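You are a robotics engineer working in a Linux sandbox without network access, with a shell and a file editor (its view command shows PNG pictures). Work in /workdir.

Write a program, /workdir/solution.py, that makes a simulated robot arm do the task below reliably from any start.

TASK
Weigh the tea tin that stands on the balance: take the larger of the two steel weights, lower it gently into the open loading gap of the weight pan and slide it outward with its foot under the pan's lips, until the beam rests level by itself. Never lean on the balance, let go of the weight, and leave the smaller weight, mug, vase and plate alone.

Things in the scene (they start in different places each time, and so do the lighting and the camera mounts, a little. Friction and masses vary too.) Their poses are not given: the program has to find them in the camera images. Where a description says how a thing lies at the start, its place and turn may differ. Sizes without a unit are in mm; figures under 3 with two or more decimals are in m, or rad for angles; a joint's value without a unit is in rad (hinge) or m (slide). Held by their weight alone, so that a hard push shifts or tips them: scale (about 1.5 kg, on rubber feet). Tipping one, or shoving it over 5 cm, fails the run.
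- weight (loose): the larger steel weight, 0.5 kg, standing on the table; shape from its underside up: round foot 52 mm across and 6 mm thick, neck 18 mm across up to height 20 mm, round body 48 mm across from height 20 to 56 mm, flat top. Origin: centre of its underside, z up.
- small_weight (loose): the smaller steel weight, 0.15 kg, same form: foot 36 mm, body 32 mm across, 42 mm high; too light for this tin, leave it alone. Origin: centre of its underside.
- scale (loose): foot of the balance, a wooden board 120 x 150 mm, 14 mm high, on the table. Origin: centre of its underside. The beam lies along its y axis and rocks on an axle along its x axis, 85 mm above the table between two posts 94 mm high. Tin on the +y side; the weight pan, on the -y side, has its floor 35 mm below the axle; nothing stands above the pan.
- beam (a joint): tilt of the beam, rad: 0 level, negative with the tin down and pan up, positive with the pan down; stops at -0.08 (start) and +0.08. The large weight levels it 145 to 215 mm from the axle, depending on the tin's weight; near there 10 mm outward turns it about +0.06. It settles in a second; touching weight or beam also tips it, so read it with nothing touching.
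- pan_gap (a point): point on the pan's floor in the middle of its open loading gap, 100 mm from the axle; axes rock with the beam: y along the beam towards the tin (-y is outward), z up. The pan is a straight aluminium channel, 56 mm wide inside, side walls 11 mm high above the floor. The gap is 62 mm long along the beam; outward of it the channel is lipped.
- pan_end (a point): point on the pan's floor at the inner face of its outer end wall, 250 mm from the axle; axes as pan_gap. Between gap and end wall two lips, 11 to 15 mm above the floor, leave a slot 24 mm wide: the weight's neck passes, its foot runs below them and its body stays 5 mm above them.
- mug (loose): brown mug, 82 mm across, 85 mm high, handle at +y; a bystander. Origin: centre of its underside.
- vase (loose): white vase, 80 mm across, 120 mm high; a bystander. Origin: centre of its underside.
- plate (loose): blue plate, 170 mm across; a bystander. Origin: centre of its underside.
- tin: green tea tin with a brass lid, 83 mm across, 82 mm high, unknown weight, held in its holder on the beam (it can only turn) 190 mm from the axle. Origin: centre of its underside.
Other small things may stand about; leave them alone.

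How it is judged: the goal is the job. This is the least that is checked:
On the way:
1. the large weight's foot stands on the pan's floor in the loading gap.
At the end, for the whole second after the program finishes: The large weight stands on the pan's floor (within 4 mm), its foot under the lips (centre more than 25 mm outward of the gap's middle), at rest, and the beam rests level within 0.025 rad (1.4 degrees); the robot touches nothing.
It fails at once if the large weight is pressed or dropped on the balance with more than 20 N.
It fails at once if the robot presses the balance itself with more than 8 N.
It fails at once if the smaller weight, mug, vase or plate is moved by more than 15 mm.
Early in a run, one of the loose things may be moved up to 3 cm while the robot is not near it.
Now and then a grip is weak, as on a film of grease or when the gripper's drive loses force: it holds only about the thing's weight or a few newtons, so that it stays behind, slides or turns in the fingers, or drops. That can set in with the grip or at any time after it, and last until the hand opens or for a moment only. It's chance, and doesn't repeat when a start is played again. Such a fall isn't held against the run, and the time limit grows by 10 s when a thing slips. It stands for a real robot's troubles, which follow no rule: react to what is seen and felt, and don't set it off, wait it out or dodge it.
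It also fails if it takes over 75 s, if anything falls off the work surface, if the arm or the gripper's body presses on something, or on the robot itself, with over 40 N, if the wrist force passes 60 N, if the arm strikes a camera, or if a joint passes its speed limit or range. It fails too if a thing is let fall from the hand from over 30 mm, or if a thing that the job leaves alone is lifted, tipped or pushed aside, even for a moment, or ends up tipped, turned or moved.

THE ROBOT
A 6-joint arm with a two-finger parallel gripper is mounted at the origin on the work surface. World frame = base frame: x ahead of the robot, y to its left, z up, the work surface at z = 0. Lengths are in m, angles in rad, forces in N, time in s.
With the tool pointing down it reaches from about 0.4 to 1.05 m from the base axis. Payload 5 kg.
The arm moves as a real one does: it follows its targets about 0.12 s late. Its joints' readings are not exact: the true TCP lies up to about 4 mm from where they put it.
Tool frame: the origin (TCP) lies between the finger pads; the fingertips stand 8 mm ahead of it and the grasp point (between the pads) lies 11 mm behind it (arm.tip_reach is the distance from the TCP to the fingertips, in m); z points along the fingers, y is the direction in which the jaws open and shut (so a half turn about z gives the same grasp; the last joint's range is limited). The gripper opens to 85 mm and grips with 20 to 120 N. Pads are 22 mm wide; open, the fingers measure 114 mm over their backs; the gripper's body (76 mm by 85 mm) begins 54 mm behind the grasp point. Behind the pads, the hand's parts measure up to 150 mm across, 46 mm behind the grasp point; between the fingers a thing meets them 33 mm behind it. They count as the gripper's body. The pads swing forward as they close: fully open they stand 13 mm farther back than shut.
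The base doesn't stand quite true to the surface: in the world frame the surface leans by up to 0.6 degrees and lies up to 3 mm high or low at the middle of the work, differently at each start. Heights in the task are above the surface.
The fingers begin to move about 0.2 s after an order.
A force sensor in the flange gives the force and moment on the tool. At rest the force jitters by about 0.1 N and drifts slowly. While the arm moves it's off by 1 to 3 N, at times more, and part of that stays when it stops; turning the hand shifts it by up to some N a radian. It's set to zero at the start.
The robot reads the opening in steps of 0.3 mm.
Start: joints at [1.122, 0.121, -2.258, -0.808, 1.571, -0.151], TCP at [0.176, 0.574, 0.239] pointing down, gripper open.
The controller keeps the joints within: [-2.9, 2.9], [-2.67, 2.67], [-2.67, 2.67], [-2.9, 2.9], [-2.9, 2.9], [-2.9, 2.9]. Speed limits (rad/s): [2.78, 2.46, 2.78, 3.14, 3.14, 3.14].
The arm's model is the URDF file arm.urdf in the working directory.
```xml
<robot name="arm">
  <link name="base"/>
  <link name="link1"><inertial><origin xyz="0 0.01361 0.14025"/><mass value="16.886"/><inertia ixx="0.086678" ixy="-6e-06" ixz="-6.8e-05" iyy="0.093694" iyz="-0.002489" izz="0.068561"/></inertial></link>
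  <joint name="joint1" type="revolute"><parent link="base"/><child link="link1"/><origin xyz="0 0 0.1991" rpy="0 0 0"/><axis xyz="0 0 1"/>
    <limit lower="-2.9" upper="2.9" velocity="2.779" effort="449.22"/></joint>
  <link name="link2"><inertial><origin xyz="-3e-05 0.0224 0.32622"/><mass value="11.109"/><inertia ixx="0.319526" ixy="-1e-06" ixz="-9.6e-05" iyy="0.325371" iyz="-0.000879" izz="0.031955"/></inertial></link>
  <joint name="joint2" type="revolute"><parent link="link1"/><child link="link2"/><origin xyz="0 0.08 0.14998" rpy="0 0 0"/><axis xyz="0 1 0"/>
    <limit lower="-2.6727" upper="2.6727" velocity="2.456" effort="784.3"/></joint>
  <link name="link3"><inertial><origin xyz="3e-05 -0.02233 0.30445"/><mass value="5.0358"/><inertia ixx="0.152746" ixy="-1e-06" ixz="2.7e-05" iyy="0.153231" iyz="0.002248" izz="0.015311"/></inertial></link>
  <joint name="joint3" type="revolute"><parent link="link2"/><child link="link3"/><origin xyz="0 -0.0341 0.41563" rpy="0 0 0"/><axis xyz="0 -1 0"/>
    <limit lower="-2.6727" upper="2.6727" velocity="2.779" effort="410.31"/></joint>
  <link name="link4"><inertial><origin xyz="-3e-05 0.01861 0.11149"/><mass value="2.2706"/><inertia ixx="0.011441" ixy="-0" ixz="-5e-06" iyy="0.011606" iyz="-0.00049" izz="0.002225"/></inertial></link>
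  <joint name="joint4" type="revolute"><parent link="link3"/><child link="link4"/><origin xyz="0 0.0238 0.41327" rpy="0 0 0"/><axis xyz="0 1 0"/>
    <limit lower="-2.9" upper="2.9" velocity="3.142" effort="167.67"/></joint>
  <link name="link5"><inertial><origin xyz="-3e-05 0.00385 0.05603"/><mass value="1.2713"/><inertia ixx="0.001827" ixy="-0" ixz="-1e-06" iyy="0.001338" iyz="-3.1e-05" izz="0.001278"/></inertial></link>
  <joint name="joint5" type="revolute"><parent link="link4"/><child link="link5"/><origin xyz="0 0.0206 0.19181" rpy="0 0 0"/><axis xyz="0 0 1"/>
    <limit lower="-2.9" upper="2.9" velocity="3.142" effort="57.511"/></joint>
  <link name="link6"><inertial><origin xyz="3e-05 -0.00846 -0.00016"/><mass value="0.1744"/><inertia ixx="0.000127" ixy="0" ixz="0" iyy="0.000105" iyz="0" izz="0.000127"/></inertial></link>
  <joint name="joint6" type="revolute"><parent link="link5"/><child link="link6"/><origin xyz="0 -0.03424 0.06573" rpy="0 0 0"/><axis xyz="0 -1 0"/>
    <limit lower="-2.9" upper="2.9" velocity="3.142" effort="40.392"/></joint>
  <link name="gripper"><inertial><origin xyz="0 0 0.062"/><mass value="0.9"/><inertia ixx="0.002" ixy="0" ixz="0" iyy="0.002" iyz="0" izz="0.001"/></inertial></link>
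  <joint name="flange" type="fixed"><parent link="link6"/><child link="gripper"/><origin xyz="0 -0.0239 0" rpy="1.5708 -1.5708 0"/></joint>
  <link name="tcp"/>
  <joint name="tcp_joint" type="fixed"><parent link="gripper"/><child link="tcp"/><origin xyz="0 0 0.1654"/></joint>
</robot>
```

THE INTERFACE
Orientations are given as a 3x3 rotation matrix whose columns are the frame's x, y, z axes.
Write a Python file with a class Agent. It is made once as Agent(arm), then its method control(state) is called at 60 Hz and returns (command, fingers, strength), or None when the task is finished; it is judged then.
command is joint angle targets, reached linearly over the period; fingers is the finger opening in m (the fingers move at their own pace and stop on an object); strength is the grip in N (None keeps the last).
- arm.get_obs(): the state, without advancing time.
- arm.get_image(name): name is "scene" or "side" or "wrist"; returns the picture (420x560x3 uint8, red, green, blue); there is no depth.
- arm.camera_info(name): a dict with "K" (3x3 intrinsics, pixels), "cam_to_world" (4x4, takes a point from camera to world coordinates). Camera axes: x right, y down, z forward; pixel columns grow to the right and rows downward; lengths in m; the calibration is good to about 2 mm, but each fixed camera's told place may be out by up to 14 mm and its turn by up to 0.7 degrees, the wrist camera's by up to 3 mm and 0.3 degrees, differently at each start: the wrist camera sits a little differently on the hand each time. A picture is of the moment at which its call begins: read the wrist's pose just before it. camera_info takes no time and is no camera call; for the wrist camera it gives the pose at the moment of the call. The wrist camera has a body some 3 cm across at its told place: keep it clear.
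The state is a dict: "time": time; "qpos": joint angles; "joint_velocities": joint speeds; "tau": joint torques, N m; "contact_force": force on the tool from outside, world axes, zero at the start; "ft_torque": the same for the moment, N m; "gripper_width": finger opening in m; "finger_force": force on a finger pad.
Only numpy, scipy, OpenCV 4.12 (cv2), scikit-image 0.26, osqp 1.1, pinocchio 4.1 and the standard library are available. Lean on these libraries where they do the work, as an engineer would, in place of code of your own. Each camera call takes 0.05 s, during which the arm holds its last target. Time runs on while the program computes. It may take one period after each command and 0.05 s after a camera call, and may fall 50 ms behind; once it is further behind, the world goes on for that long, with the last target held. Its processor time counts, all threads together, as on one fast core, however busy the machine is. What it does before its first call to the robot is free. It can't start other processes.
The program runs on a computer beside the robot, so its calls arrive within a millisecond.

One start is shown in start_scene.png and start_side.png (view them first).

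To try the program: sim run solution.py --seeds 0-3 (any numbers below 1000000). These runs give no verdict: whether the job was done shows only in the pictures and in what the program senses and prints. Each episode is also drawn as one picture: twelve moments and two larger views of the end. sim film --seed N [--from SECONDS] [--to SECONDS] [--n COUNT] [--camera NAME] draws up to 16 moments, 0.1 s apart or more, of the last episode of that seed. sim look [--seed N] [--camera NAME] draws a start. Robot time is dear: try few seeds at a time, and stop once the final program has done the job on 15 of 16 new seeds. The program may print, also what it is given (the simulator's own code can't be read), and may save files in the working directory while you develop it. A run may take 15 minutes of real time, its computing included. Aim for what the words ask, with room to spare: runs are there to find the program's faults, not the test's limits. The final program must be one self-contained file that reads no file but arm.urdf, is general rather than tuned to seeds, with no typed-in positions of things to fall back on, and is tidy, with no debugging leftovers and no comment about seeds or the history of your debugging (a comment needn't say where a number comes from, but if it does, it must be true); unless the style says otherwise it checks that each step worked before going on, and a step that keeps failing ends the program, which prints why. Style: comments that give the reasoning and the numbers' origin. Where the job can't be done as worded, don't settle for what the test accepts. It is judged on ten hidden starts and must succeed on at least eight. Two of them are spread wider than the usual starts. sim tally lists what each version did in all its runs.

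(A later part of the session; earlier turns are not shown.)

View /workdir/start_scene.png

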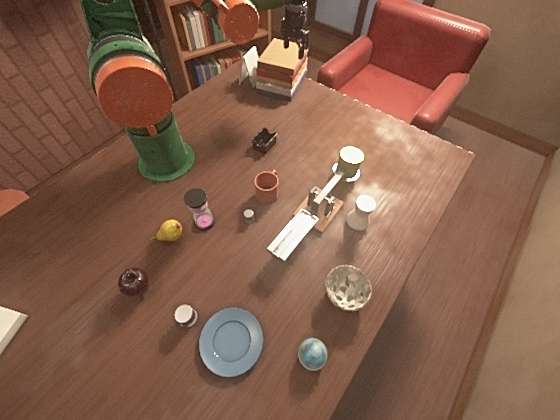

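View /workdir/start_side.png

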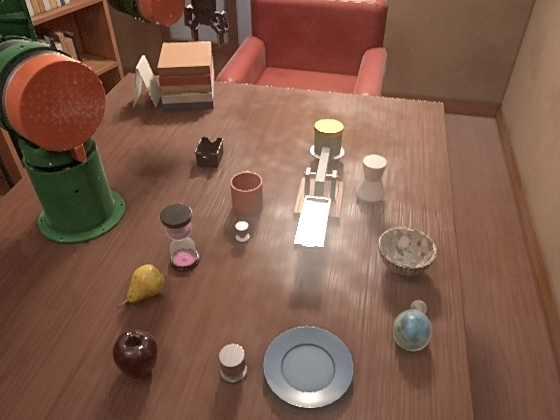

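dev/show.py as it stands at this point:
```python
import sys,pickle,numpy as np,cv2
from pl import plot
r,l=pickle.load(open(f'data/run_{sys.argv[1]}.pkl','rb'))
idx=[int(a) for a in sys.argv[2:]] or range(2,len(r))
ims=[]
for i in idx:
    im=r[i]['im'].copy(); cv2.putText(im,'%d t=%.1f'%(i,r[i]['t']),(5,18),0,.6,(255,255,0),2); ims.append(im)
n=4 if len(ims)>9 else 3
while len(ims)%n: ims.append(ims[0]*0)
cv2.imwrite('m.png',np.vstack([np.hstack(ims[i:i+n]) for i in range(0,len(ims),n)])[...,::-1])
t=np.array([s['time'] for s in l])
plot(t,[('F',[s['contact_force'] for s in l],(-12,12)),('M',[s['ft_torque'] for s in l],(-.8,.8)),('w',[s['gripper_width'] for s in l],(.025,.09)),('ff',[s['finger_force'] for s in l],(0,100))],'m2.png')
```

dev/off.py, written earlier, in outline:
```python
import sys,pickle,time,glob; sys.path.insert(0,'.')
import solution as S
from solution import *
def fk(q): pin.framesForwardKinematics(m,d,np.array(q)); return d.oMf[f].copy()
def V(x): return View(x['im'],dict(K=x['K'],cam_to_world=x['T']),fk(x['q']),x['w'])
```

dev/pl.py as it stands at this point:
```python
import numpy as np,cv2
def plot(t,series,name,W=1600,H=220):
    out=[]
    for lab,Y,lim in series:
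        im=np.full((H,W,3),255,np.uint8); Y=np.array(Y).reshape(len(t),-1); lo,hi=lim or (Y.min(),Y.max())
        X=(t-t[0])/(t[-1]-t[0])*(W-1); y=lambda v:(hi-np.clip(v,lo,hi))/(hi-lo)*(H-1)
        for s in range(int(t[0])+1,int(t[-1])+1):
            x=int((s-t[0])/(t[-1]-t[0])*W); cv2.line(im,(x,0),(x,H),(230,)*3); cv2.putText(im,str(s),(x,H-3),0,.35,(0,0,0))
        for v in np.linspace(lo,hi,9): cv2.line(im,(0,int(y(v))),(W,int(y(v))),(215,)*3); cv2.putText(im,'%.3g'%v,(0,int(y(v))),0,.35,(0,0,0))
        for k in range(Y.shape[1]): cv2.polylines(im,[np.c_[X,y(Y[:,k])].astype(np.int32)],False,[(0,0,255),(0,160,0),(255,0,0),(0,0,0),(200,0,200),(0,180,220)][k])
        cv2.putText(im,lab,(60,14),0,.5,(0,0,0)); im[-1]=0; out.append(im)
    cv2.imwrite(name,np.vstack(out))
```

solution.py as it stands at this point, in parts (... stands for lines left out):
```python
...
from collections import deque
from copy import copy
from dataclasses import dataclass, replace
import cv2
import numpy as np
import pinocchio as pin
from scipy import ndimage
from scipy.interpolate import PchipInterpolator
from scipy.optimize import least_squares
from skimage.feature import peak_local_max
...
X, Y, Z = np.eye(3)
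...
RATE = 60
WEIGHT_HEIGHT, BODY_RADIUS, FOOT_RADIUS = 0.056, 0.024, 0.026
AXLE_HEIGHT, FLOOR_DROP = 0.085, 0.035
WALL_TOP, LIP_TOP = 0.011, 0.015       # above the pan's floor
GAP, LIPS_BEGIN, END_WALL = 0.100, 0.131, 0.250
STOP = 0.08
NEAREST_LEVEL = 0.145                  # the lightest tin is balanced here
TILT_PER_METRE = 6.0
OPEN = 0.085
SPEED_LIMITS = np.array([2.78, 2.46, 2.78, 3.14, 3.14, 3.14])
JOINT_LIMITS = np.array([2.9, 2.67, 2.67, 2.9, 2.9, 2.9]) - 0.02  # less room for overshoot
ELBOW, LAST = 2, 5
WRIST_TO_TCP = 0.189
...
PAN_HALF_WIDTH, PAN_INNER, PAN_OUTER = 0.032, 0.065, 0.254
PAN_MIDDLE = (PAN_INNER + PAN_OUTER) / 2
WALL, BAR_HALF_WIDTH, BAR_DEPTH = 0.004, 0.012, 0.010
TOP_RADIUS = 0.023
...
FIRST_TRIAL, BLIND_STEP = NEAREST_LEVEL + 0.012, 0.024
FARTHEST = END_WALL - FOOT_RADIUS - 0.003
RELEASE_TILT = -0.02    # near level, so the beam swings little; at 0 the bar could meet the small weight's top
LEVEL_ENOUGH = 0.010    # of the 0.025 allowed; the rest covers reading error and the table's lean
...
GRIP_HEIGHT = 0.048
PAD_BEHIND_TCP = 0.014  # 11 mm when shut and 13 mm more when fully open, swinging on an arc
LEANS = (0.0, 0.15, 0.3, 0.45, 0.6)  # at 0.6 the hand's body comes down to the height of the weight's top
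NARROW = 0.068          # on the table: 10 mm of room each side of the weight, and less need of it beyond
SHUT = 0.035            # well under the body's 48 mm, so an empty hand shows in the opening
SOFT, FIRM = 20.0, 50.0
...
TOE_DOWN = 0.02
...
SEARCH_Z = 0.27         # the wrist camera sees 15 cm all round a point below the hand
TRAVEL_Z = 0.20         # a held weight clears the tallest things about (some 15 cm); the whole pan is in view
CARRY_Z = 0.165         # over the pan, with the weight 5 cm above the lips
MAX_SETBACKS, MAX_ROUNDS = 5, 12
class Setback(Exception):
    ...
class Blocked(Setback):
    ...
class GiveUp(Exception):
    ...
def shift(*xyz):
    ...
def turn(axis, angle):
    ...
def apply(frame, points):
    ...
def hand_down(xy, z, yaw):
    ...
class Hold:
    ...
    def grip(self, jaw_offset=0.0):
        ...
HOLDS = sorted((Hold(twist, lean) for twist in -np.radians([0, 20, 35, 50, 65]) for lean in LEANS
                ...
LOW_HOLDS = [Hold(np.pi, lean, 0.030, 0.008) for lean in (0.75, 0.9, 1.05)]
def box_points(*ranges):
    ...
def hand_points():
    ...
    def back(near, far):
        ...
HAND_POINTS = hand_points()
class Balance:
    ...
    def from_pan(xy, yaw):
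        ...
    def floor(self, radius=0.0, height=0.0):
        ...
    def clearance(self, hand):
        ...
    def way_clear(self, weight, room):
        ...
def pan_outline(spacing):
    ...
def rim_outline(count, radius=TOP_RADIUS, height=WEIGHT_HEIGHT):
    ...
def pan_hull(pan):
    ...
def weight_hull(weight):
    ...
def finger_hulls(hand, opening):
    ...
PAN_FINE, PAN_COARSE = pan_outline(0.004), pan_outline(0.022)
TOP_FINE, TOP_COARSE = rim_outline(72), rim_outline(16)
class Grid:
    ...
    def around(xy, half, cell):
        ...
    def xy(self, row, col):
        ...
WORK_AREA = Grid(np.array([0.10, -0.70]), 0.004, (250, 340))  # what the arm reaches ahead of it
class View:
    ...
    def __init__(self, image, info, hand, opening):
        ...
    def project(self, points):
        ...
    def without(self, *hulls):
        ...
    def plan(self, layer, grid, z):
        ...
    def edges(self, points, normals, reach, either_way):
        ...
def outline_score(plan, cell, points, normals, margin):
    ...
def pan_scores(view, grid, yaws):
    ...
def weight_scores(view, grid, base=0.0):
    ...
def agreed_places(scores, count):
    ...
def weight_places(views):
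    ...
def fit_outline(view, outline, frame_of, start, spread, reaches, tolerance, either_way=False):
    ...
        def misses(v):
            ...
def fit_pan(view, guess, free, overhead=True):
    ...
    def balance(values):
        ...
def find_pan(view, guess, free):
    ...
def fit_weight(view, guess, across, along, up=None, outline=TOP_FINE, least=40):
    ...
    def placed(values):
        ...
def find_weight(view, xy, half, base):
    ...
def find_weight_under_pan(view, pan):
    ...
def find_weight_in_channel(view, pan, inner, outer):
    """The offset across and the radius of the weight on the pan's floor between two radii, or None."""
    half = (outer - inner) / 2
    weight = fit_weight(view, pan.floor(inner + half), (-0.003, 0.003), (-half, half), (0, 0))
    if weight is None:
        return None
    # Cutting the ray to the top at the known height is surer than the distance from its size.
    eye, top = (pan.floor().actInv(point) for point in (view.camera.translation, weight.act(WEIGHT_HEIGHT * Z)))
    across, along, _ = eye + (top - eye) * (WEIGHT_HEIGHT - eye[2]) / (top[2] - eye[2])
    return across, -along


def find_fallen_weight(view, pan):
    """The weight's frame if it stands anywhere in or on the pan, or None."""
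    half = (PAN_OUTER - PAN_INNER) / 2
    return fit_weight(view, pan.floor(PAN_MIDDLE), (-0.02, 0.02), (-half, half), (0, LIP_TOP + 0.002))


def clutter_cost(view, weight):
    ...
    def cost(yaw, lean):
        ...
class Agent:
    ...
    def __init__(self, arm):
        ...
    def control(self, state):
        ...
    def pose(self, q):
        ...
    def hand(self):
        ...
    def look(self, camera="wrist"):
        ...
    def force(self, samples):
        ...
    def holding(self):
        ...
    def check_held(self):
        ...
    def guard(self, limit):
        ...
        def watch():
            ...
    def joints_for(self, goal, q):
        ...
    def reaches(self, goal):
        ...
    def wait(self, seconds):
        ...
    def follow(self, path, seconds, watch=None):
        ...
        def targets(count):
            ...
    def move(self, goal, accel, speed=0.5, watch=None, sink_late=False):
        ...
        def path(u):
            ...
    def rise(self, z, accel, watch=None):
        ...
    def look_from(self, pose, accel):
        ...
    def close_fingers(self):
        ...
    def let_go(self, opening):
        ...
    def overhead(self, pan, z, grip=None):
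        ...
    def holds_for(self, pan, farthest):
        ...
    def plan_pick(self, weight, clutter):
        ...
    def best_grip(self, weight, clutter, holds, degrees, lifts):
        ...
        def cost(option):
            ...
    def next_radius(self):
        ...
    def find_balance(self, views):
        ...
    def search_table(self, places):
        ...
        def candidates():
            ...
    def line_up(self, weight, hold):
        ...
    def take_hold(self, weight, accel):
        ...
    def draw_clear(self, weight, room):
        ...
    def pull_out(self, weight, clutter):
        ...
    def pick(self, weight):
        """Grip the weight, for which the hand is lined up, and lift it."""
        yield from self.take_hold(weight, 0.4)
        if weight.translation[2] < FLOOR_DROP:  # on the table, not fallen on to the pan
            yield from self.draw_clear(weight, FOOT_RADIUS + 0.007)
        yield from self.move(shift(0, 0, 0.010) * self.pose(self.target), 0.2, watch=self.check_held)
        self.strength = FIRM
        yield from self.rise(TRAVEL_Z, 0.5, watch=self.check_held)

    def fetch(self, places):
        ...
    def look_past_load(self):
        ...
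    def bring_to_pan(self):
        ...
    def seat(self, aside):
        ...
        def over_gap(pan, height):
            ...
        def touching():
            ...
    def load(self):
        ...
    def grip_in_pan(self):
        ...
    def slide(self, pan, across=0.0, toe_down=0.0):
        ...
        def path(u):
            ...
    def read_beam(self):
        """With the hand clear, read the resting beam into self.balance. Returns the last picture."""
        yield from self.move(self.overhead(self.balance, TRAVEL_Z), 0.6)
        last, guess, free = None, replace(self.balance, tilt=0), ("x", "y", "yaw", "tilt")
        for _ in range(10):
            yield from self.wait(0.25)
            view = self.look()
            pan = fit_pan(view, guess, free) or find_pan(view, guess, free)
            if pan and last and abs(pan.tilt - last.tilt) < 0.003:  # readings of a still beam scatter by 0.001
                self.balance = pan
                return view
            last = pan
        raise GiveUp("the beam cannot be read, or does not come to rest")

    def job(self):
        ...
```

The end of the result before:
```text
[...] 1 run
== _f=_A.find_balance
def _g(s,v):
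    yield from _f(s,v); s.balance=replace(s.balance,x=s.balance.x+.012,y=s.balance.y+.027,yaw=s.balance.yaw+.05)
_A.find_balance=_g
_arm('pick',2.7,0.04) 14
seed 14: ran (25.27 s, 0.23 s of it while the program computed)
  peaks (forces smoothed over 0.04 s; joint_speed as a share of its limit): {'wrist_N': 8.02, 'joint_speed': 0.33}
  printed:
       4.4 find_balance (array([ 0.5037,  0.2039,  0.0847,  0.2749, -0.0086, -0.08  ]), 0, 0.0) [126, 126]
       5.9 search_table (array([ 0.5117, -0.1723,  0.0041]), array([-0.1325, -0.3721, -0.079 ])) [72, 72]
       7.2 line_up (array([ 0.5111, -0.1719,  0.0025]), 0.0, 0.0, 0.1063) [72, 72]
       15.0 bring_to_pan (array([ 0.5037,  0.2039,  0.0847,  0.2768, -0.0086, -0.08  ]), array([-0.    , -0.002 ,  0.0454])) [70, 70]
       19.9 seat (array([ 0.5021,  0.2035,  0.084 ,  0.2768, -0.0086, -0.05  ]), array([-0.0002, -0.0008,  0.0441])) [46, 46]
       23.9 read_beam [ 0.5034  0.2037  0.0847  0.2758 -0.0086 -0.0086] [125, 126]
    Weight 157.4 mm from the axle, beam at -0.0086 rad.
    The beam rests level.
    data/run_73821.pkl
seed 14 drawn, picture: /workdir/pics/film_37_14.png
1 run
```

```bash
cd /workdir; python3 dev/show.py 6bdf0 6 7 8 ; mv m.png ma.png; python3 - <<'E'
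import sys; sys.path.insert(0,'dev')
from off import *
from pl import plot
o=[]
for n,a,b in (('20261',9,12.2),('20261',17,20),('20261',25,28),('3c547',25.7,29)):
    r,l=pickle.load(open(f'data/run_{n}.pkl','rb')); l=[s for s in l if a<s['time']<b]
    plot(np.array([s['time'] for s in l]),[('F',[s['contact_force'] for s in l],(-12,28)),('w,z',[(s['gripper_width'],fk(s['qpos']).translation[2]) for s in l],(.03,.11)),('ff',[s['finger_force'] for s in l],(0,80))],'m2.png',W=500,H=300); o.append(cv2.imread('m2.png'))
cv2.imwrite('m2.png',np.hstack(o))
E
```

View /workdir/m2.png

View /workdir/ma.png

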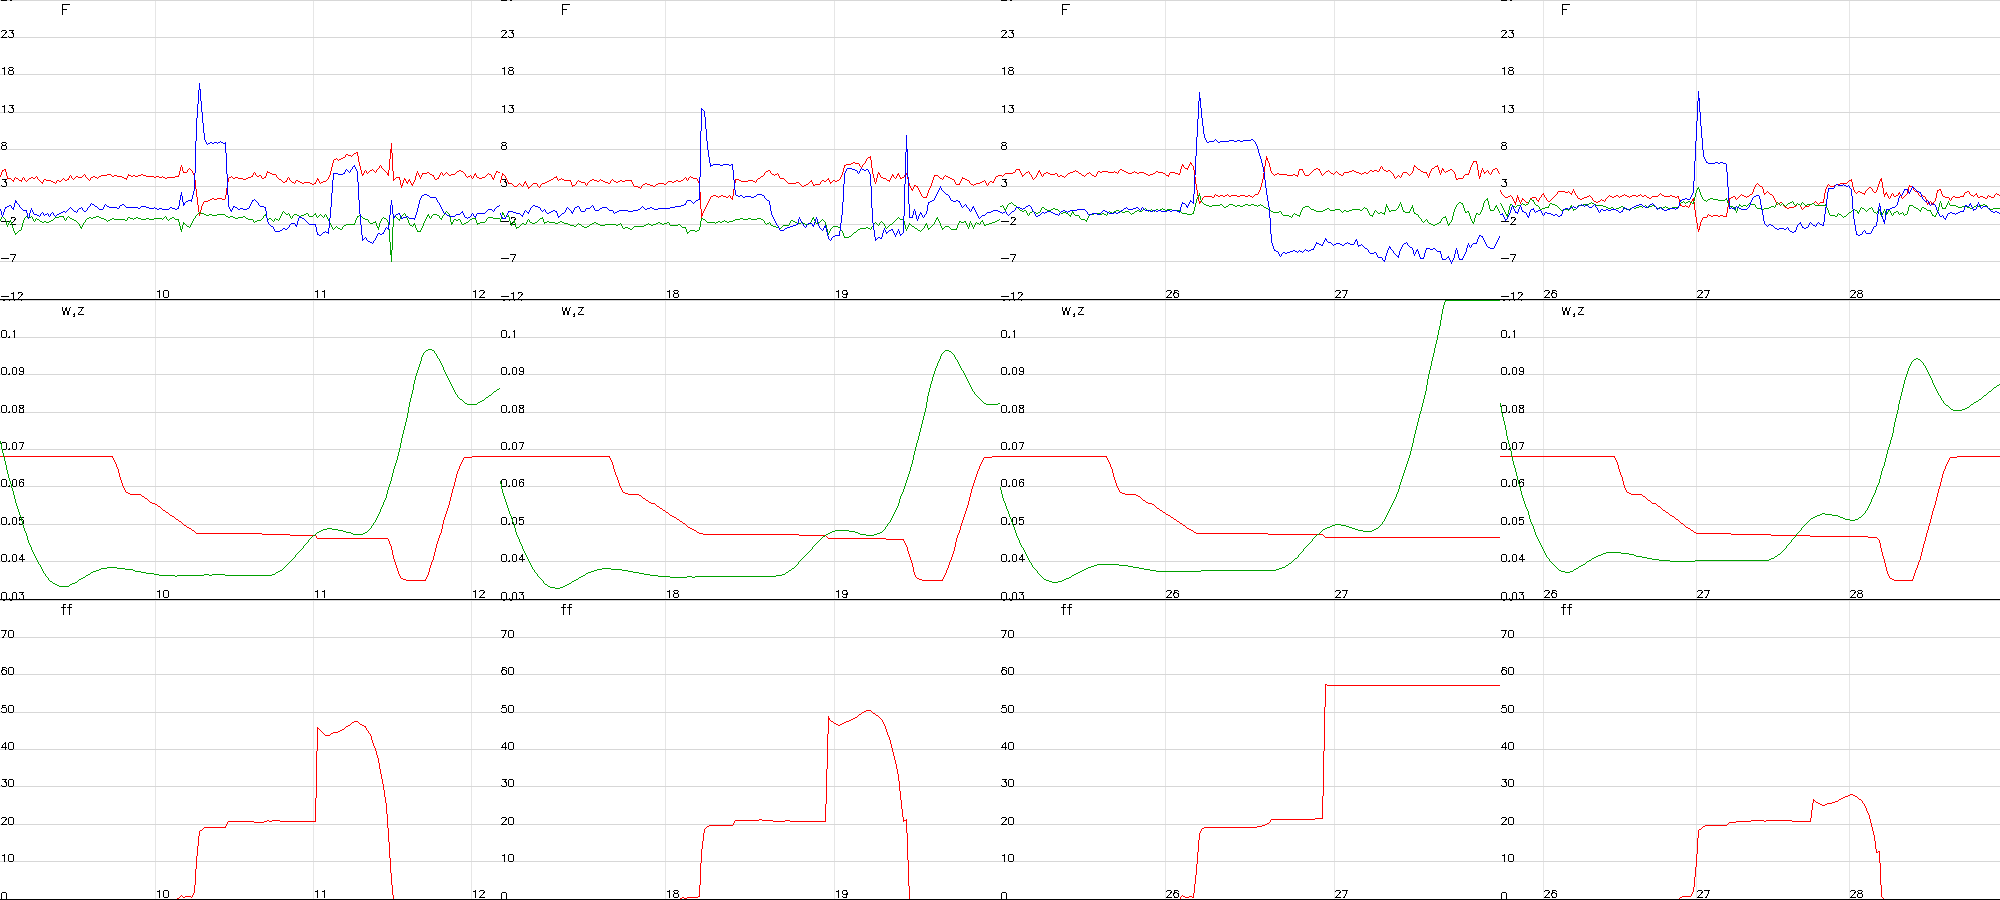

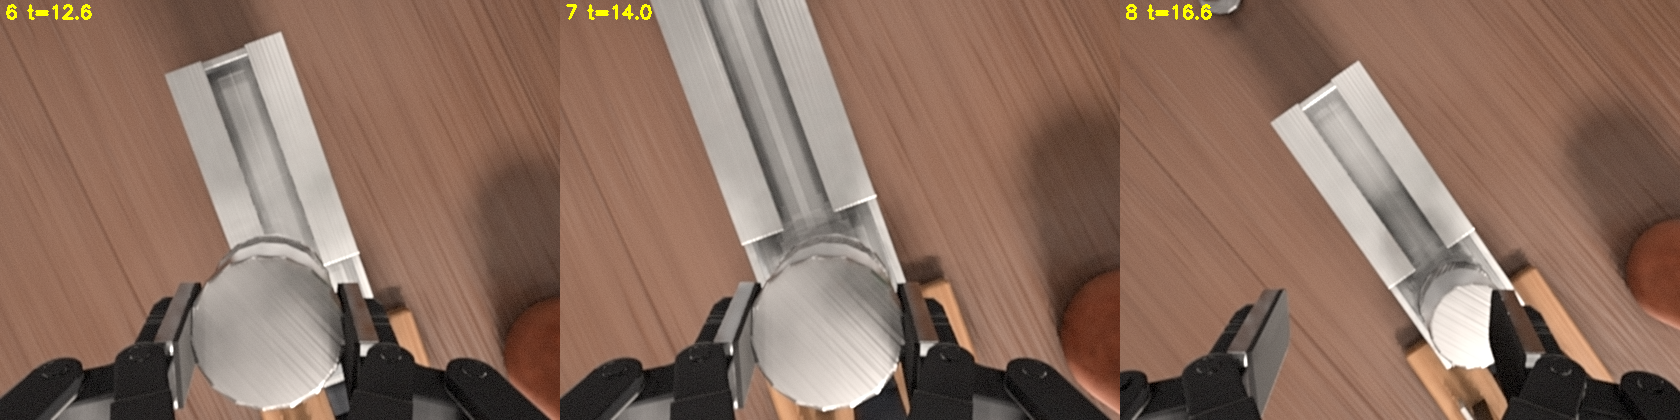

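```bash
cd /workdir; cat dev/ed.py - > dev/edit11.py <<'E'
rep('''weight = fit_weight(view, pan.floor(inner + half)''','''weight = fit_weight(view.without(*view.fingers), pan.floor(inner + half)''')
rep('''    return fit_weight(view, pan.floor(PAN_MIDDLE), (-0.02, 0.02), (-half, half), (0, LIP_TOP + 0.002))''','''    return fit_weight(view.without(*view.fingers), pan.floor(PAN_MIDDLE), (-0.02, 0.02), (-half, half),
                      (0, LIP_TOP + 0.002))''')
rep('''        yield from self.move(self.overhead(self.balance, TRAVEL_Z), 0.6)
        last,''','''        yield from self.move(self.overhead(self.balance, TRAVEL_Z), 0.6)
        self.fingers = OPEN
        last,''')
rep('''        yield from self.move(shift(0, 0, 0.010) * self.pose(self.target), 0.2, watch=self.check_held)
        self.strength = FIRM
''','''        # A short trial lift shows a weak grip while the weight still has nowhere to fall.
        self.look_past_load()
        before = self.grip.translation[2]
        yield from self.move(shift(0, 0, 0.010) * self.pose(self.target), 0.2, watch=self.check_held)
        self.strength = FIRM
        yield from self.wait(0.25)
        self.look_past_load()
        if self.grip.translation[2] - before > 0.004:  # twice the scatter of the weight's measured height
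            raise Setback("the weight slides in the fingers")
''')
save()
E
python3 dev/edit11.py; python3 - <<'E'
import sys; sys.path.insert(0,'dev')
from off import *
r,_=pickle.load(open('data/run_6bdf0.pkl','rb')); v=V(r[9]); p=Balance(0.4644,0.1923,0.0849,-0.1108,0.011); w=find_fallen_weight(v,p); print(w and p.floor().actInv(w.translation)*1e3,last)
E
python3 dev/off.py f8b06 cc416 67350 | grep -E 'pan|close'; cat solution.py; awk 'length>120' solution.py; python3 -m pyflakes solution.py
```

```text
None [32, 40]
 empty pan: None [33, 72] False [32, 72]
  8 pan [  0.4 156.1] [56, 72] [   0.5 -155.1   -1.8] [55, 72] 0.354
  9 pan [  0.5 156.3] [54, 72] [   0.5 -155.    -2.2] [56, 72] 0.329
  10 close [  0.2 155.5] [58, 72] 0.069
  11 pan [  0.2 179.2] [56, 72] [   0.2 -178.1   -2.4] [55, 72] 0.373
  12 pan [  0.3 179.3] [54, 72] [   0.2 -178.4   -1.9] [55, 72] 0.341
  13 close [  0.  179.3] [50, 72] 0.051
  14 pan [ -0.2 203.1] [56, 72] [  -0.2 -203.5    1.4] [57, 72] 0.339
  15 pan [ -0.2 203.3] [52, 72] [  -0.1 -203.9    2.2] [52, 72] 0.345
  16 close [  0.1 203. ] [54, 72] 0.059
  17 pan [ -0.4 209.9] [57, 72] [  -0.4 -210.2    1.9] [57, 72] 0.313
  18 pan [ -0.4 210. ] [55, 72] [  -0.4 -210.4    2.3] [56, 72] 0.28
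 empty pan: None [32, 72] False [37, 72]
  8 pan [ -0.8 157.6] [53, 72] [  -0.8 -157.1   -0.9] [54, 72] 0.455
  9 pan [ -0.6 157.6] [48, 72] [  -0.7 -157.3   -0.6] [52, 72] 0.422
  10 close [ -0.8 157.3] [55, 72] 0.08
  11 pan [ -1.  181.5] [56, 72] [  -1.  -181.1   -1.3] [56, 72] 0.316
  12 pan [ -0.7 181.1] [61, 72] [  -0.6 -181.6    1.7] [63, 72] 0.35
  13 close [ -0.7 180.9] [56, 72] 0.066
  14 pan [ -0.6 178.4] [50, 72] None [36, 72] 0.347
  15 pan [ -0.7 178.5] [50, 72] [  -0.6 -177.8   -2. ] [51, 72] 0.334
 empty pan: None [36, 72] False [34, 72]
  8 pan [ -0.3 156.5] [52, 72] [  -0.3 -156.7    0.3] [52, 72] 0.367
  9 pan [ -0.4 156.4] [52, 72] [  -0.3 -156.5    0.1] [51, 72] 0.374
  10 close [ -0.1 156.4] [60, 72] 0.086
  11 pan [ -0.4 180.2] [52, 72] None [31, 72] 0.483
  12 pan [ -0.3 180.2] [56, 72] None [32, 72] 0.448
  13 close [ -0.6 180.2] [56, 72] 0.08
  14 pan [ -0.4 191.5] [65, 72] None [28, 72] 0.342
  15 pan [ -0.4 191.6] [65, 72] [  -0.4 -190.9   -2.2] [65, 72] 0.31
"""Weigh the tea tin: load the large weight into the pan and slide it until the beam rests level.

The fixed cameras only say where to look. The loading gap leaves the foot 2 mm on each side, less
than the errors of the arm (4 mm) and of the wrist camera's mount (3 mm), so pan and weight are both
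measured with the wrist camera from close by, where those errors cancel. The pan's floor is found by
touch. The beam is read with the hand lifted clear, and the weight is moved on until it reads level.

Within 0.47 m of the base the elbow cannot fold far enough for the tool to point straight down at these
heights. There the hand leans about its jaw axis, which leaves the weight upright between the pads. A
weight that stands under the pan's raised end is first drawn out with the hand leaning further still.

Units are m, rad, N and s. A "radius" on the pan is a distance outward from the axle.
"""
from collections import deque
from copy import copy
from dataclasses import dataclass, replace

import cv2
import numpy as np
import pinocchio as pin
from scipy import ndimage
from scipy.interpolate import PchipInterpolator
from scipy.optimize import least_squares
from skimage.feature import peak_local_max

cv2.setNumThreads(1)  # all threads' time is charged, so more of them gain nothing

X, Y, Z = np.eye(3)

# From the task description.
RATE = 60
WEIGHT_HEIGHT, BODY_RADIUS, FOOT_RADIUS = 0.056, 0.024, 0.026
AXLE_HEIGHT, FLOOR_DROP = 0.085, 0.035
WALL_TOP, LIP_TOP = 0.011, 0.015       # above the pan's floor
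GAP, LIPS_BEGIN, END_WALL = 0.100, 0.131, 0.250
STOP = 0.08
NEAREST_LEVEL = 0.145                  # the lightest tin is balanced here
TILT_PER_METRE = 6.0
OPEN = 0.085
SPEED_LIMITS = np.array([2.78, 2.46, 2.78, 3.14, 3.14, 3.14])
JOINT_LIMITS = np.array([2.9, 2.67, 2.67, 2.9, 2.9, 2.9]) - 0.02  # less room for overshoot
ELBOW, LAST = 2, 5
WRIST_TO_TCP = 0.189

# Measured in wrist pictures: the pan's walls are 4 mm thick, its floor lies on a bar 24 mm wide that
# reaches about 10 mm down, and a chamfer takes 1 mm off the weight's top.
PAN_HALF_WIDTH, PAN_INNER, PAN_OUTER = 0.032, 0.065, 0.254
PAN_MIDDLE = (PAN_INNER + PAN_OUTER) / 2
WALL, BAR_HALF_WIDTH, BAR_DEPTH = 0.004, 0.012, 0.010
TOP_RADIUS = 0.023

# The beam can be read within 13 mm of the level point (stop / tilt per metre). Trials begin 12 mm beyond
# the nearest level point and step out by twice that, so the pan never comes down on its lower stop,
# where it could not give way to the hand.
FIRST_TRIAL, BLIND_STEP = NEAREST_LEVEL + 0.012, 0.024
FARTHEST = END_WALL - FOOT_RADIUS - 0.003
RELEASE_TILT = -0.02    # near level, so the beam swings little; at 0 the bar could meet the small weight's top
LEVEL_ENOUGH = 0.010    # of the 0.025 allowed; the rest covers reading error and the table's lean

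# The pads' middle above the weight's underside. They then cover 26 mm of the body, the fingertips stay 15 mm
# above the lips, and the weight can rise the 16 mm to the beam's stop without meeting the palm.
GRIP_HEIGHT = 0.048
PAD_BEHIND_TCP = 0.014  # 11 mm when shut and 13 mm more when fully open, swinging on an arc
LEANS = (0.0, 0.15, 0.3, 0.45, 0.6)  # at 0.6 the hand's body comes down to the height of the weight's top
NARROW = 0.068          # on the table: 10 mm of room each side of the weight, and less need of it beyond
SHUT = 0.035            # well under the body's 48 mm, so an empty hand shows in the opening
SOFT, FIRM = 20.0, 50.0
# The foot goes in with its outer edge 1 mm below its inner one. It then meets the floor 126 mm from the axle
# rather than 74 mm, and the heaviest tin (1.05 N m) pushes back with 8 N rather than 14 N.
TOE_DOWN = 0.02

# TCP heights.
SEARCH_Z = 0.27         # the wrist camera sees 15 cm all round a point below the hand
TRAVEL_Z = 0.20         # a held weight clears the tallest things about (some 15 cm); the whole pan is in view
CARRY_Z = 0.165         # over the pan, with the weight 5 cm above the lips

MAX_SETBACKS, MAX_ROUNDS = 5, 12


class Setback(Exception):
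    """A step did not work; the job looks again and goes on from what it finds."""


class Blocked(Setback):
    """The hand pushes against something."""


class GiveUp(Exception):
    """The job cannot go on."""


# ---------------------------------------------------------------- geometry

def shift(*xyz):
    return pin.SE3(np.eye(3), np.array(xyz, float))


def turn(axis, angle):
    return pin.SE3(pin.exp3(axis * angle), np.zeros(3))


def apply(frame, points):
    return points @ frame.rotation.T + frame.translation


def hand_down(xy, z, yaw):
    """Tool pointing down, with its x axis (the camera's side) at the given yaw."""
    return shift(*xy[:2], z) * turn(Z, yaw) * turn(X, np.pi)


@dataclass(frozen=True)
class Hold:
    """A way to hold the weight.

    With no twist the camera is on the -y side (outward on the pan) and the jaws close along x, so they
    centre the weight across the channel, where there is least room. The hand leans away from the camera's side.
    """
    twist: float
    lean: float
    height: float = GRIP_HEIGHT
    short: float = 0.0  # how far the pads' middle stops short of the weight's axis

    def grip(self, jaw_offset=0.0):
        """The tool in the weight's frame."""
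        return (shift(0, 0, self.height) * turn(Z, self.twist - np.pi / 2) * turn(Y, -self.lean) * turn(X, np.pi)
                * shift(0, -jaw_offset, PAD_BEHIND_TCP - self.short))


# Plainest first. Twisting turns the lean away from the base, but also lets an error in the weight's measured
# distance count across the channel, unless enough lean brings the camera above the weight.
HOLDS = sorted((Hold(twist, lean) for twist in -np.radians([0, 20, 35, 50, 65]) for lean in LEANS
                if lean >= 0.35 * abs(twist)), key=lambda hold: hold.lean + 0.3 * abs(hold.twist))
# For reaching in under the pan's outer end: low on the body and with the fingertips. At a lean of 1.05 the
# hand's body is still 28 mm above the table.
LOW_HOLDS = [Hold(np.pi, lean, 0.030, 0.008) for lean in (0.75, 0.9, 1.05)]


def box_points(*ranges):
    """Points at most 5 mm apart throughout a box."""
    axes = [np.linspace(low, high, int((high - low) / 0.005) + 2) for low, high in ranges]
    return np.stack(np.meshgrid(*axes), -1).reshape(-1, 3)


def hand_points():
    """The hand opened to NARROW, in the tool's frame. The links' 40 mm thickness is an estimate."""
    def back(near, far):
        return -PAD_BEHIND_TCP - far, -PAD_BEHIND_TCP - near

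    finger = box_points((-0.013, 0.013), (NARROW / 2, NARROW / 2 + 0.015), back(-0.019, 0.033))
    return np.vstack([finger, finger * [1, -1, 1],
                      box_points((-0.020, 0.020), (-0.060, 0.060), back(0.033, 0.046)),
                      box_points((-0.020, 0.020), (-0.075, 0.075), back(0.046, 0.054)),
                      box_points((-0.038, 0.038), (-0.043, 0.043), back(0.054, 0.100))])


HAND_POINTS = hand_points()


@dataclass(frozen=True)
class Balance:
    """The axle's place, the foot's yaw and its lean along the beam, and the beam's tilt."""
    x: float
    y: float
    z: float
    yaw: float
    lean: float = 0.0
    tilt: float = -STOP

    @staticmethod
    def from_pan(xy, yaw):
        return Balance(xy[0] - PAN_MIDDLE * np.sin(yaw), xy[1] + PAN_MIDDLE * np.cos(yaw), AXLE_HEIGHT, yaw)

    def floor(self, radius=0.0, height=0.0):
        """A frame on the pan's centre line, at a height above its floor; it rocks with the beam."""
        return (shift(self.x, self.y, self.z) * turn(Z, self.yaw) * turn(X, self.lean + self.tilt)
                * shift(0, -radius, height - FLOOR_DROP))

    def clearance(self, hand):
        """Least distance from the hand to the pan, its bar, the posts and the tin."""
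        w, along = PAN_HALF_WIDTH, (-PAN_OUTER, -PAN_INNER)
        boxes = np.array([[(-w, w), along, (-WALL, LIP_TOP)],
                          [(-BAR_HALF_WIDTH, BAR_HALF_WIDTH), along, (-BAR_DEPTH, 0)],
                          [(-0.055, 0.055), (-0.015, 0.015), (-0.050, 0.045)],
                          [(-0.050, 0.050), (0.140, 0.240), (-0.050, 0.100)]])[:, None]
        points = apply(self.floor().inverse() * hand, HAND_POINTS)
        return np.linalg.norm(points - np.clip(points, boxes[..., 0], boxes[..., 1]), axis=-1).min()

    def way_clear(self, weight, room):
        """The level shift that takes a weight on the table at least `room` from the pan's outline."""
        level = replace(self, lean=0, tilt=0).floor()
        x, y, _ = level.actInv(weight.translation)
        out = np.array([np.sign(x) * max(abs(x) - PAN_HALF_WIDTH, 0), min(y + PAN_OUTER, 0), 0])
        distance = np.linalg.norm(out)
        if distance > 0:
            return shift(*level.rotation @ out * max(room / distance - 1, 0))
        return shift(*level.rotation @ Y * -(y + PAN_OUTER + room))


def pan_outline(spacing):
    """Points and outward normals on the outer edge of the pan's top.

    Edges inside the pan are left out, as they vanish in glare. The short ends are sampled twice as densely.
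    """
    w = PAN_HALF_WIDTH
    lines = [((-0.028, -PAN_INNER, WALL_TOP), (0.028, -PAN_INNER, WALL_TOP), Y)]
    for s in (-1, 1):
        lines += [((s * w, -LIPS_BEGIN - 0.006, LIP_TOP), (s * w, 0.005 - PAN_OUTER, LIP_TOP), s * X),
                  ((s * w, -PAN_INNER - 0.005, WALL_TOP), (s * w, 0.010 - LIPS_BEGIN, WALL_TOP), s * X),
                  ((s * 0.014, -PAN_OUTER, LIP_TOP), (s * 0.029, -PAN_OUTER, LIP_TOP), -Y)]
    points, normals = [], []
    for a, b, normal in lines:
        count = max(2, round(np.linalg.norm(np.subtract(a, b)) / (spacing if normal[0] else spacing / 2)))
        points += list(np.linspace(a, b, count))
        normals += [normal] * count
    return np.array(points), np.array(normals)


def rim_outline(count, radius=TOP_RADIUS, height=WEIGHT_HEIGHT):
    """Points and outward normals on a rim of the weight (by default its top's), in the weight's frame."""
    angles = np.arange(count) * 2 * np.pi / count
    normals = np.c_[np.cos(angles), np.sin(angles), np.zeros(count)]
    return radius * normals + height * Z, normals


def pan_hull(pan):
    w = PAN_HALF_WIDTH + 0.001
    return apply(pan.floor(), box_points((-w, w), (-PAN_OUTER - 0.001, -PAN_INNER), (-BAR_DEPTH, LIP_TOP)))


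def weight_hull(weight):
    ring = TOP_COARSE[1] * (FOOT_RADIUS + 0.002)
    return apply(weight, np.vstack([ring, ring + WEIGHT_HEIGHT * Z]))


def finger_hulls(hand, opening):
    """A box round each finger, 3 mm too large for the camera's mounting error."""
    box = np.array([(x, y, z) for x in (-0.014, 0.014) for y in (opening / 2 - 0.003, 0.1) for z in (-0.06, 0.008)])
    return [apply(hand, box * [1, side, 1]) for side in (-1, 1)]


PAN_FINE, PAN_COARSE = pan_outline(0.004), pan_outline(0.022)
TOP_FINE, TOP_COARSE = rim_outline(72), rim_outline(16)


@dataclass(frozen=True)
class Grid:
    """Cells of a plan view: columns run along world x, rows along world y."""
    corner: np.ndarray
    cell: float
    size: tuple

    @staticmethod
    def around(xy, half, cell):
        n = round(half / cell)
        return Grid(np.asarray(xy[:2]) - cell * n, cell, (2 * n + 1, 2 * n + 1))

    def xy(self, row, col):
        return self.corner + self.cell * np.stack([col, row], -1)


WORK_AREA = Grid(np.array([0.10, -0.70]), 0.004, (250, 340))  # what the arm reaches ahead of it


# ---------------------------------------------------------------- seeing

class View:
    """One picture, with the camera's and the hand's pose at that moment."""

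    def __init__(self, image, info, hand, opening):
        self.hand, self.fingers = hand, finger_hulls(hand, opening)
        self.K = np.asarray(info["K"])
        self.camera = pin.SE3(np.asarray(info["cam_to_world"], float))
        self.rgb = cv2.GaussianBlur(image.astype(np.float32), (0, 0), 0.7)
        red, green, blue = cv2.split(self.rgb)
        # The lesser of green and blue is about 0.6 of red on the wood and equal to it on metal, in bright light
        # or dim. Dark things are cut.
        lesser = np.minimum(green, blue)
        self.metal = np.clip(((lesser + 10) / (red + 10) - 0.6) / 0.35, 0, 1) * np.clip((lesser - 50) / 60, 0, 1)
        self.usable = np.ones(image.shape[:2], np.uint8)

    def project(self, points):
        rays = apply(self.camera.inverse(), points) @ self.K.T
        return rays[:, :2] / rays[:, 2:]

    def without(self, *hulls):
        """The same view, ignoring the pixels covered by these convex bodies."""
        view = copy(self)
        view.usable = self.usable.copy()
        for hull in hulls:
            cv2.fillConvexPoly(view.usable, cv2.convexHull(np.rint(self.project(hull)).astype(np.int32)), 0)
        return view

    def plan(self, layer, grid, z):
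        """A layer of the picture as seen from above, true for things at height z; NaN where unseen."""
        cells = np.array([[grid.cell, 0, grid.corner[0]], [0, grid.cell, grid.corner[1]], [0, 0, z], [0, 0, 1]])
        homography = self.K @ self.camera.inverse().homogeneous[:3] @ cells
        return cv2.warpPerspective(np.where(self.usable, layer, np.nan).astype(np.float32), homography, grid.size,
                                   flags=cv2.INTER_LINEAR | cv2.WARP_INVERSE_MAP, borderValue=np.nan)
< truncated lines 330-794 >
...tilt = self.balance.tilt
        step = -np.sign(tilt) * BLIND_STEP if abs(tilt) > STOP - 0.006 else -tilt / TILT_PER_METRE
        return float(np.clip(self.radius + step, LIPS_BEGIN + 0.005, FARTHEST))

    # -- the steps of the job

    def find_balance(self, views):
        """Measure the empty balance. Its beam lies on the upper stop, which makes this the datum for the tilt."""
        yaws = np.radians(np.arange(-84, 85, 4))  # the outline is the same both ways round; the tin is towards +y
        for xy, index in agreed_places([pan_scores(view, WORK_AREA, yaws) for view in views], 4):
            pan, self.hold = Balance.from_pan(xy, yaws[index]), HOLDS[0]
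            view = yield from self.look_from(self.overhead(pan, SEARCH_Z), 1.0)
            pan = find_pan(view, pan, ("x", "y", "z", "yaw"))
            if pan is None:
                continue
            self.hold = next(self.holds_for(pan, FARTHEST), None)
            if self.hold is None:
                raise GiveUp("the pan is out of reach")
            view = yield from self.look_from(self.overhead(pan, TRAVEL_Z), 0.6)
            self.balance = find_pan(view, pan, ("x", "y", "z", "yaw", "lean"))
            if self.balance is not None:
                return
            yield from self.rise(SEARCH_Z, 1.0)
        raise GiveUp("the balance was not found")

    def search_table(self, places):
        """Look for the weight at the places in turn, then wherever the fixed cameras now suggest.

        Returns its frame and the picture that shows it.
        """
        def candidates():
            yield places[0]
            yield self.balance.floor(PAN_OUTER + 0.04).translation[:2]  # here the pan hides it from the fixed cameras
            yield from places[1:]
            yield from weight_places([self.look("scene"), self.look("side")])

        for xy in candidates():
            pose = hand_down(xy, SEARCH_Z, self.balance.yaw + self.hold.twist - np.pi / 2)
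            view = yield from self.look_from(pose, 1.0)
            weight = find_weight(view, xy, 0.14, 0.0) or find_weight_under_pan(view, self.balance)
            if weight is not None:
                return weight, view
        raise GiveUp("the large weight was not found standing anywhere")

    def line_up(self, weight, hold):
        """Look again from 135 mm back along the fingers, where the camera faces the weight. Returns its frame."""
        self.grip = hold.grip(self.jaw_offset)
        view = yield from self.look_from(weight * self.grip * shift(0, 0, -0.135), 0.6)
        if hold in LOW_HOLDS:
            closer = find_weight_under_pan(view, self.balance)
        else:
            closer = find_weight(view, weight.translation, 0.04, weight.translation[2])
        if closer is None or np.linalg.norm((closer.translation - weight.translation)[:2]) > 0.012:
            raise Setback("the weight is not where it was seen")
        return pin.SE3(weight.rotation, closer.translation)

    def take_hold(self, weight, accel):
        self.fingers = NARROW
        yield from self.move(weight * self.grip, accel, watch=self.guard(8))
        yield from self.wait(0.1)
        yield from self.close_fingers()

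    def draw_clear(self, weight, room):
        """Skim the held weight away from the pan; there is no more than a few millimetres above it to lift into."""
        way = self.balance.way_clear(weight, room)
        if np.any(way.translation):
            yield from self.move(way * shift(0, 0, 0.001) * self.pose(self.target), 0.15, watch=self.check_held)
        return way * weight

    def pull_out(self, weight, clutter):
        """Reach in from beyond the pan's end and draw the weight into the open. Returns where it then stands."""
        # Turn the hand round while it is upright, so that it never leans towards the base.
        upright = hand_down(self.pose(self.target).translation, SEARCH_Z, self.balance.yaw + np.pi / 2)
        yield from self.move(upright, 1.0)
        plan = self.best_grip(weight, clutter, LOW_HOLDS, np.arange(-30, 51, 10), (0,))
        if plan is None:
            raise GiveUp("the weight cannot be gripped without touching the balance")
        try:
            weight = yield from self.line_up(*plan)
            yield from self.take_hold(weight, 0.15)
            weight = yield from self.draw_clear(weight, 0.045)  # room for a finger beside it
        except Setback as setback:  # the way out is the same either way: back along the fingers, not up
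            print(f"Drawing the weight out failed: {setback}.")
        yield from self.let_go(NARROW)
        yield from self.move(self.pose(self.target) * shift(0, 0, -0.10), 0.6)
        yield from self.move(upright, 1.0)
        return weight.translation[:2]

    def pick(self, weight):
        """Grip the weight, for which the hand is lined up, and lift it."""
        yield from self.take_hold(weight, 0.4)
        if weight.translation[2] < FLOOR_DROP:  # on the table, not fallen on to the pan
            yield from self.draw_clear(weight, FOOT_RADIUS + 0.007)
        # A short trial lift shows a weak grip while the weight still has nowhere to fall.
        self.look_past_load()
        before = self.grip.translation[2]
        yield from self.move(shift(0, 0, 0.010) * self.pose(self.target), 0.2, watch=self.check_held)
        self.strength = FIRM
        yield from self.wait(0.25)
        self.look_past_load()
        if self.grip.translation[2] - before > 0.004:  # twice the scatter of the weight's measured height
            raise Setback("the weight slides in the fingers")
        yield from self.rise(TRAVEL_Z, 0.5, watch=self.check_held)

    def fetch(self, places):
        """Find the weight on the table and pick it up."""
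        for _ in range(3):
            weight, view = yield from self.search_table(places)
            clutter = clutter_cost(view, weight)
            plan = self.plan_pick(weight, clutter)
            if plan is not None:
                yield from self.pick((yield from self.line_up(*plan)))
                return
            places = [(yield from self.pull_out(weight, clutter))]
        raise GiveUp("the weight cannot be picked from above")

    def look_past_load(self):
        """A picture with the held weight masked out; it also updates the grip, as the weight may have slid."""
        self.check_held()
        view = self.look()
        expected = view.hand * self.grip.inverse()
        weight = fit_weight(view, expected, (-0.008, 0.008), (-0.008, 0.008), (-0.024, 0.008))
        if weight is None:
            raise Setback("the weight cannot be made out in the hand")
        self.grip = weight.actInv(view.hand)
        self.jaw_offset = view.hand.actInv(weight).translation[1]
        return view.without(weight_hull(weight))

    def bring_to_pan(self):
        """Stop over the pan to see that it is still there; if it has been moved, look again from higher up."""
        guess = replace(self.balance, tilt=-STOP)
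        for z, locate in ((CARRY_Z, fit_pan), (SEARCH_Z, find_pan)):
            yield from self.move(self.overhead(guess, z, self.grip), 0.5, speed=0.3, watch=self.check_held,
                                 sink_late=z == CARRY_Z)
            yield from self.wait(0.25)
            pan = locate(self.look_past_load(), guess, ("x", "y", "yaw"))
            if pan is not None:
                self.balance = pan
                return
        raise Setback("the pan is not where it was")

    def seat(self, aside):
        """Lower the foot through the gap until it stands on the floor. Returns the balance as seen from close by."""
        def over_gap(pan, height):
            return pan.floor(GAP, height) * turn(X, TOE_DOWN) * self.grip

        yield from self.move(over_gap(self.balance, LIP_TOP + 0.012), 0.4, watch=self.guard(8))
        yield from self.wait(0.4)
        pan = fit_pan(self.look_past_load(), self.balance, ("x", "y", "z"), overhead=False)
        if pan is None:
            raise Setback("the pan cannot be made out below the weight")
        self.grip = shift(aside, 0, 0) * self.grip
        top, bottom = LIP_TOP + 0.004, -0.009
        yield from self.move(over_gap(pan, top), 0.1, watch=self.guard(5))

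        # The pan gives way only once the push outweighs the tin, 4 N or more; the noise here is about 1 N.
        zero, guard = self.force(12), self.guard(12)

        def touching():
            guard()
            return (self.force(3) - zero)[2] > 3

        yield from self.follow(lambda u: over_gap(pan, top + u * (bottom - top)), 2.2, touching)
        if not touching():
            raise Setback("the pan's floor was not felt")
        height = pan.floor().actInv(self.hand() * self.grip.inverse()).translation[2]
        if height > 0.6 * WALL_TOP:
            raise Setback(f"the foot met something {1e3 * height:.0f} mm above the floor")
        self.grip = shift(0, 0, height) * self.grip  # touch knows the height better than the camera
        # Just off its stop, the beam keeps the floor against the foot whatever the arm's small errors.
        pan = replace(pan, tilt=-0.05)
        yield from self.move(over_gap(pan, 0), 0.06, watch=guard)
        yield from self.wait(0.4)
        self.radius = GAP
        return pan

    def load(self):
        """Seat the held weight. It must not be let go in the air, so failures are retried from above."""
        for aside in (0, 0.0015, -0.0015):  # a foot that lands on a wall misses by little, to an unknown side
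            try:
                yield from self.bring_to_pan()
                return (yield from self.seat(aside))
            except Setback as setback:
                if not self.holding():
                    raise
                print(f"Loading again: {setback}.")
                yield from self.rise(CARRY_Z, 0.3, watch=self.check_held)
        raise GiveUp("the weight could not be lowered into the gap")

    def grip_in_pan(self):
        """Take hold of the weight in the channel. Returns the balance from close by, and the weight's offset across."""
        self.grip = self.hold.grip(self.jaw_offset)
        expected = self.balance.floor(self.radius)
        yield from self.move(expected * self.grip, 0.5, watch=self.guard(6))
        yield from self.wait(0.3)
        # Closing off centre would squeeze the foot against a wall, so line the jaws up from close by first.
        view = self.look()
        pan = fit_pan(view.without(weight_hull(expected)), self.balance, ("x", "y", "z"), overhead=False)
        if pan is None:
            raise Setback("the pan cannot be made out beside the weight")
        place = find_weight_in_channel(view, pan, self.radius - 0.006, self.radius + 0.006)
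        across, self.radius = place or (0.0, self.radius)
        across = np.clip(across, -0.002, 0.002)  # the walls allow no more
        yield from self.move(pan.floor(self.radius) * shift(across, 0, 0) * self.grip, 0.1)
        yield from self.close_fingers()
        self.strength = FIRM
        return pan, across

    def slide(self, pan, across=0.0, toe_down=0.0):
        """Slide the weight to the next trial, bringing it on to the centre line and the beam near level."""
        start, end = self.radius, self.next_radius()

        def path(u):
            floor = replace(pan, tilt=pan.tilt + u * (RELEASE_TILT - pan.tilt)).floor(start + u * (end - start))
            return floor * shift((1 - u) * across, 0, 0) * turn(X, (1 - u) * toe_down) * self.grip

        length = np.linalg.norm(path(1).translation - path(0).translation)
        # Sliding friction is 2 to 4 N, and the sensor adds 2 N; more than 8 N means a jam.
        yield from self.follow(path, max(0.8, np.sqrt(5.77 * length / 0.1)), self.guard(8))
        yield from self.wait(0.2)
        self.radius = end

    def read_beam(self):
        """With the hand clear, read the resting beam into self.balance. Returns the last picture."""
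        yield from self.move(self.overhead(self.balance, TRAVEL_Z), 0.6)
        self.fingers = OPEN
        last, guess, free = None, replace(self.balance, tilt=0), ("x", "y", "yaw", "tilt")
        for _ in range(10):
            yield from self.wait(0.25)
            view = self.look()
            pan = fit_pan(view, guess, free) or find_pan(view, guess, free)
            if pan and last and abs(pan.tilt - last.tilt) < 0.003:  # readings of a still beam scatter by 0.001
                self.balance = pan
                return view
            last = pan
        raise GiveUp("the beam cannot be read, or does not come to rest")

    def job(self):
        views = [self.look("scene"), self.look("side")]
        yield from self.find_balance(views)
        places = weight_places(views)
        fallen = None  # the weight's frame, if it has slipped on to the pan
        setbacks = 0
        for _ in range(MAX_ROUNDS):
            try:
                if self.radius is None:
                    yield from self.pick(fallen) if fallen else self.fetch(places)
                    yield from self.slide((yield from self.load()), toe_down=TOE_DOWN)
                else:
                    yield from self.slide(*(yield from self.grip_in_pan()))
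                yield from self.let_go(OPEN)
            except Setback as setback:
                print(f"Setback at {self.state['time']:.1f} s: {setback}.")
                setbacks += 1
                if setbacks > MAX_SETBACKS:
                    raise GiveUp("too many setbacks") from None
                places = [self.hand().translation[:2]]
                yield from self.let_go(NARROW if self.radius is None else OPEN)
                yield from self.rise(TRAVEL_Z, 0.6)

            if self.radius is None:
                # Only touch tells the floor from the lips, so a weight that fell on the pan is loaded afresh.
                fallen = None
                if np.linalg.norm(places[0] - self.balance.floor(PAN_MIDDLE).translation[:2]) < 0.13:
                    view = yield from self.read_beam()
                    fallen, self.grip = find_fallen_weight(view, self.balance), self.hold.grip(self.jaw_offset)
                continue

            view = yield from self.read_beam()
            place = find_weight_in_channel(view, self.balance, GAP - 0.008, FARTHEST + 0.004)
            if place is not None:  # should glare hide it, it is taken to be where the hand left it
                self.radius = place[1]
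            print(f"Weight {1e3 * self.radius:.1f} mm from the axle, beam at {self.balance.tilt:+.4f} rad.")
            if self.radius > LIPS_BEGIN and abs(self.balance.tilt) < LEVEL_ENOUGH:
                print("The beam rests level.")
                return
        raise GiveUp("the beam does not come level")
        frames += [replace(pan, tilt=tilt).floor(radius) for tilt in (-STOP, STOP) for radius in (FIRST_TRIAL, farthest)]
                if all(self.reaches(shift(0, 0, lift) * hand) for lift in lifts) and self.balance.clearance(hand) > room:
```

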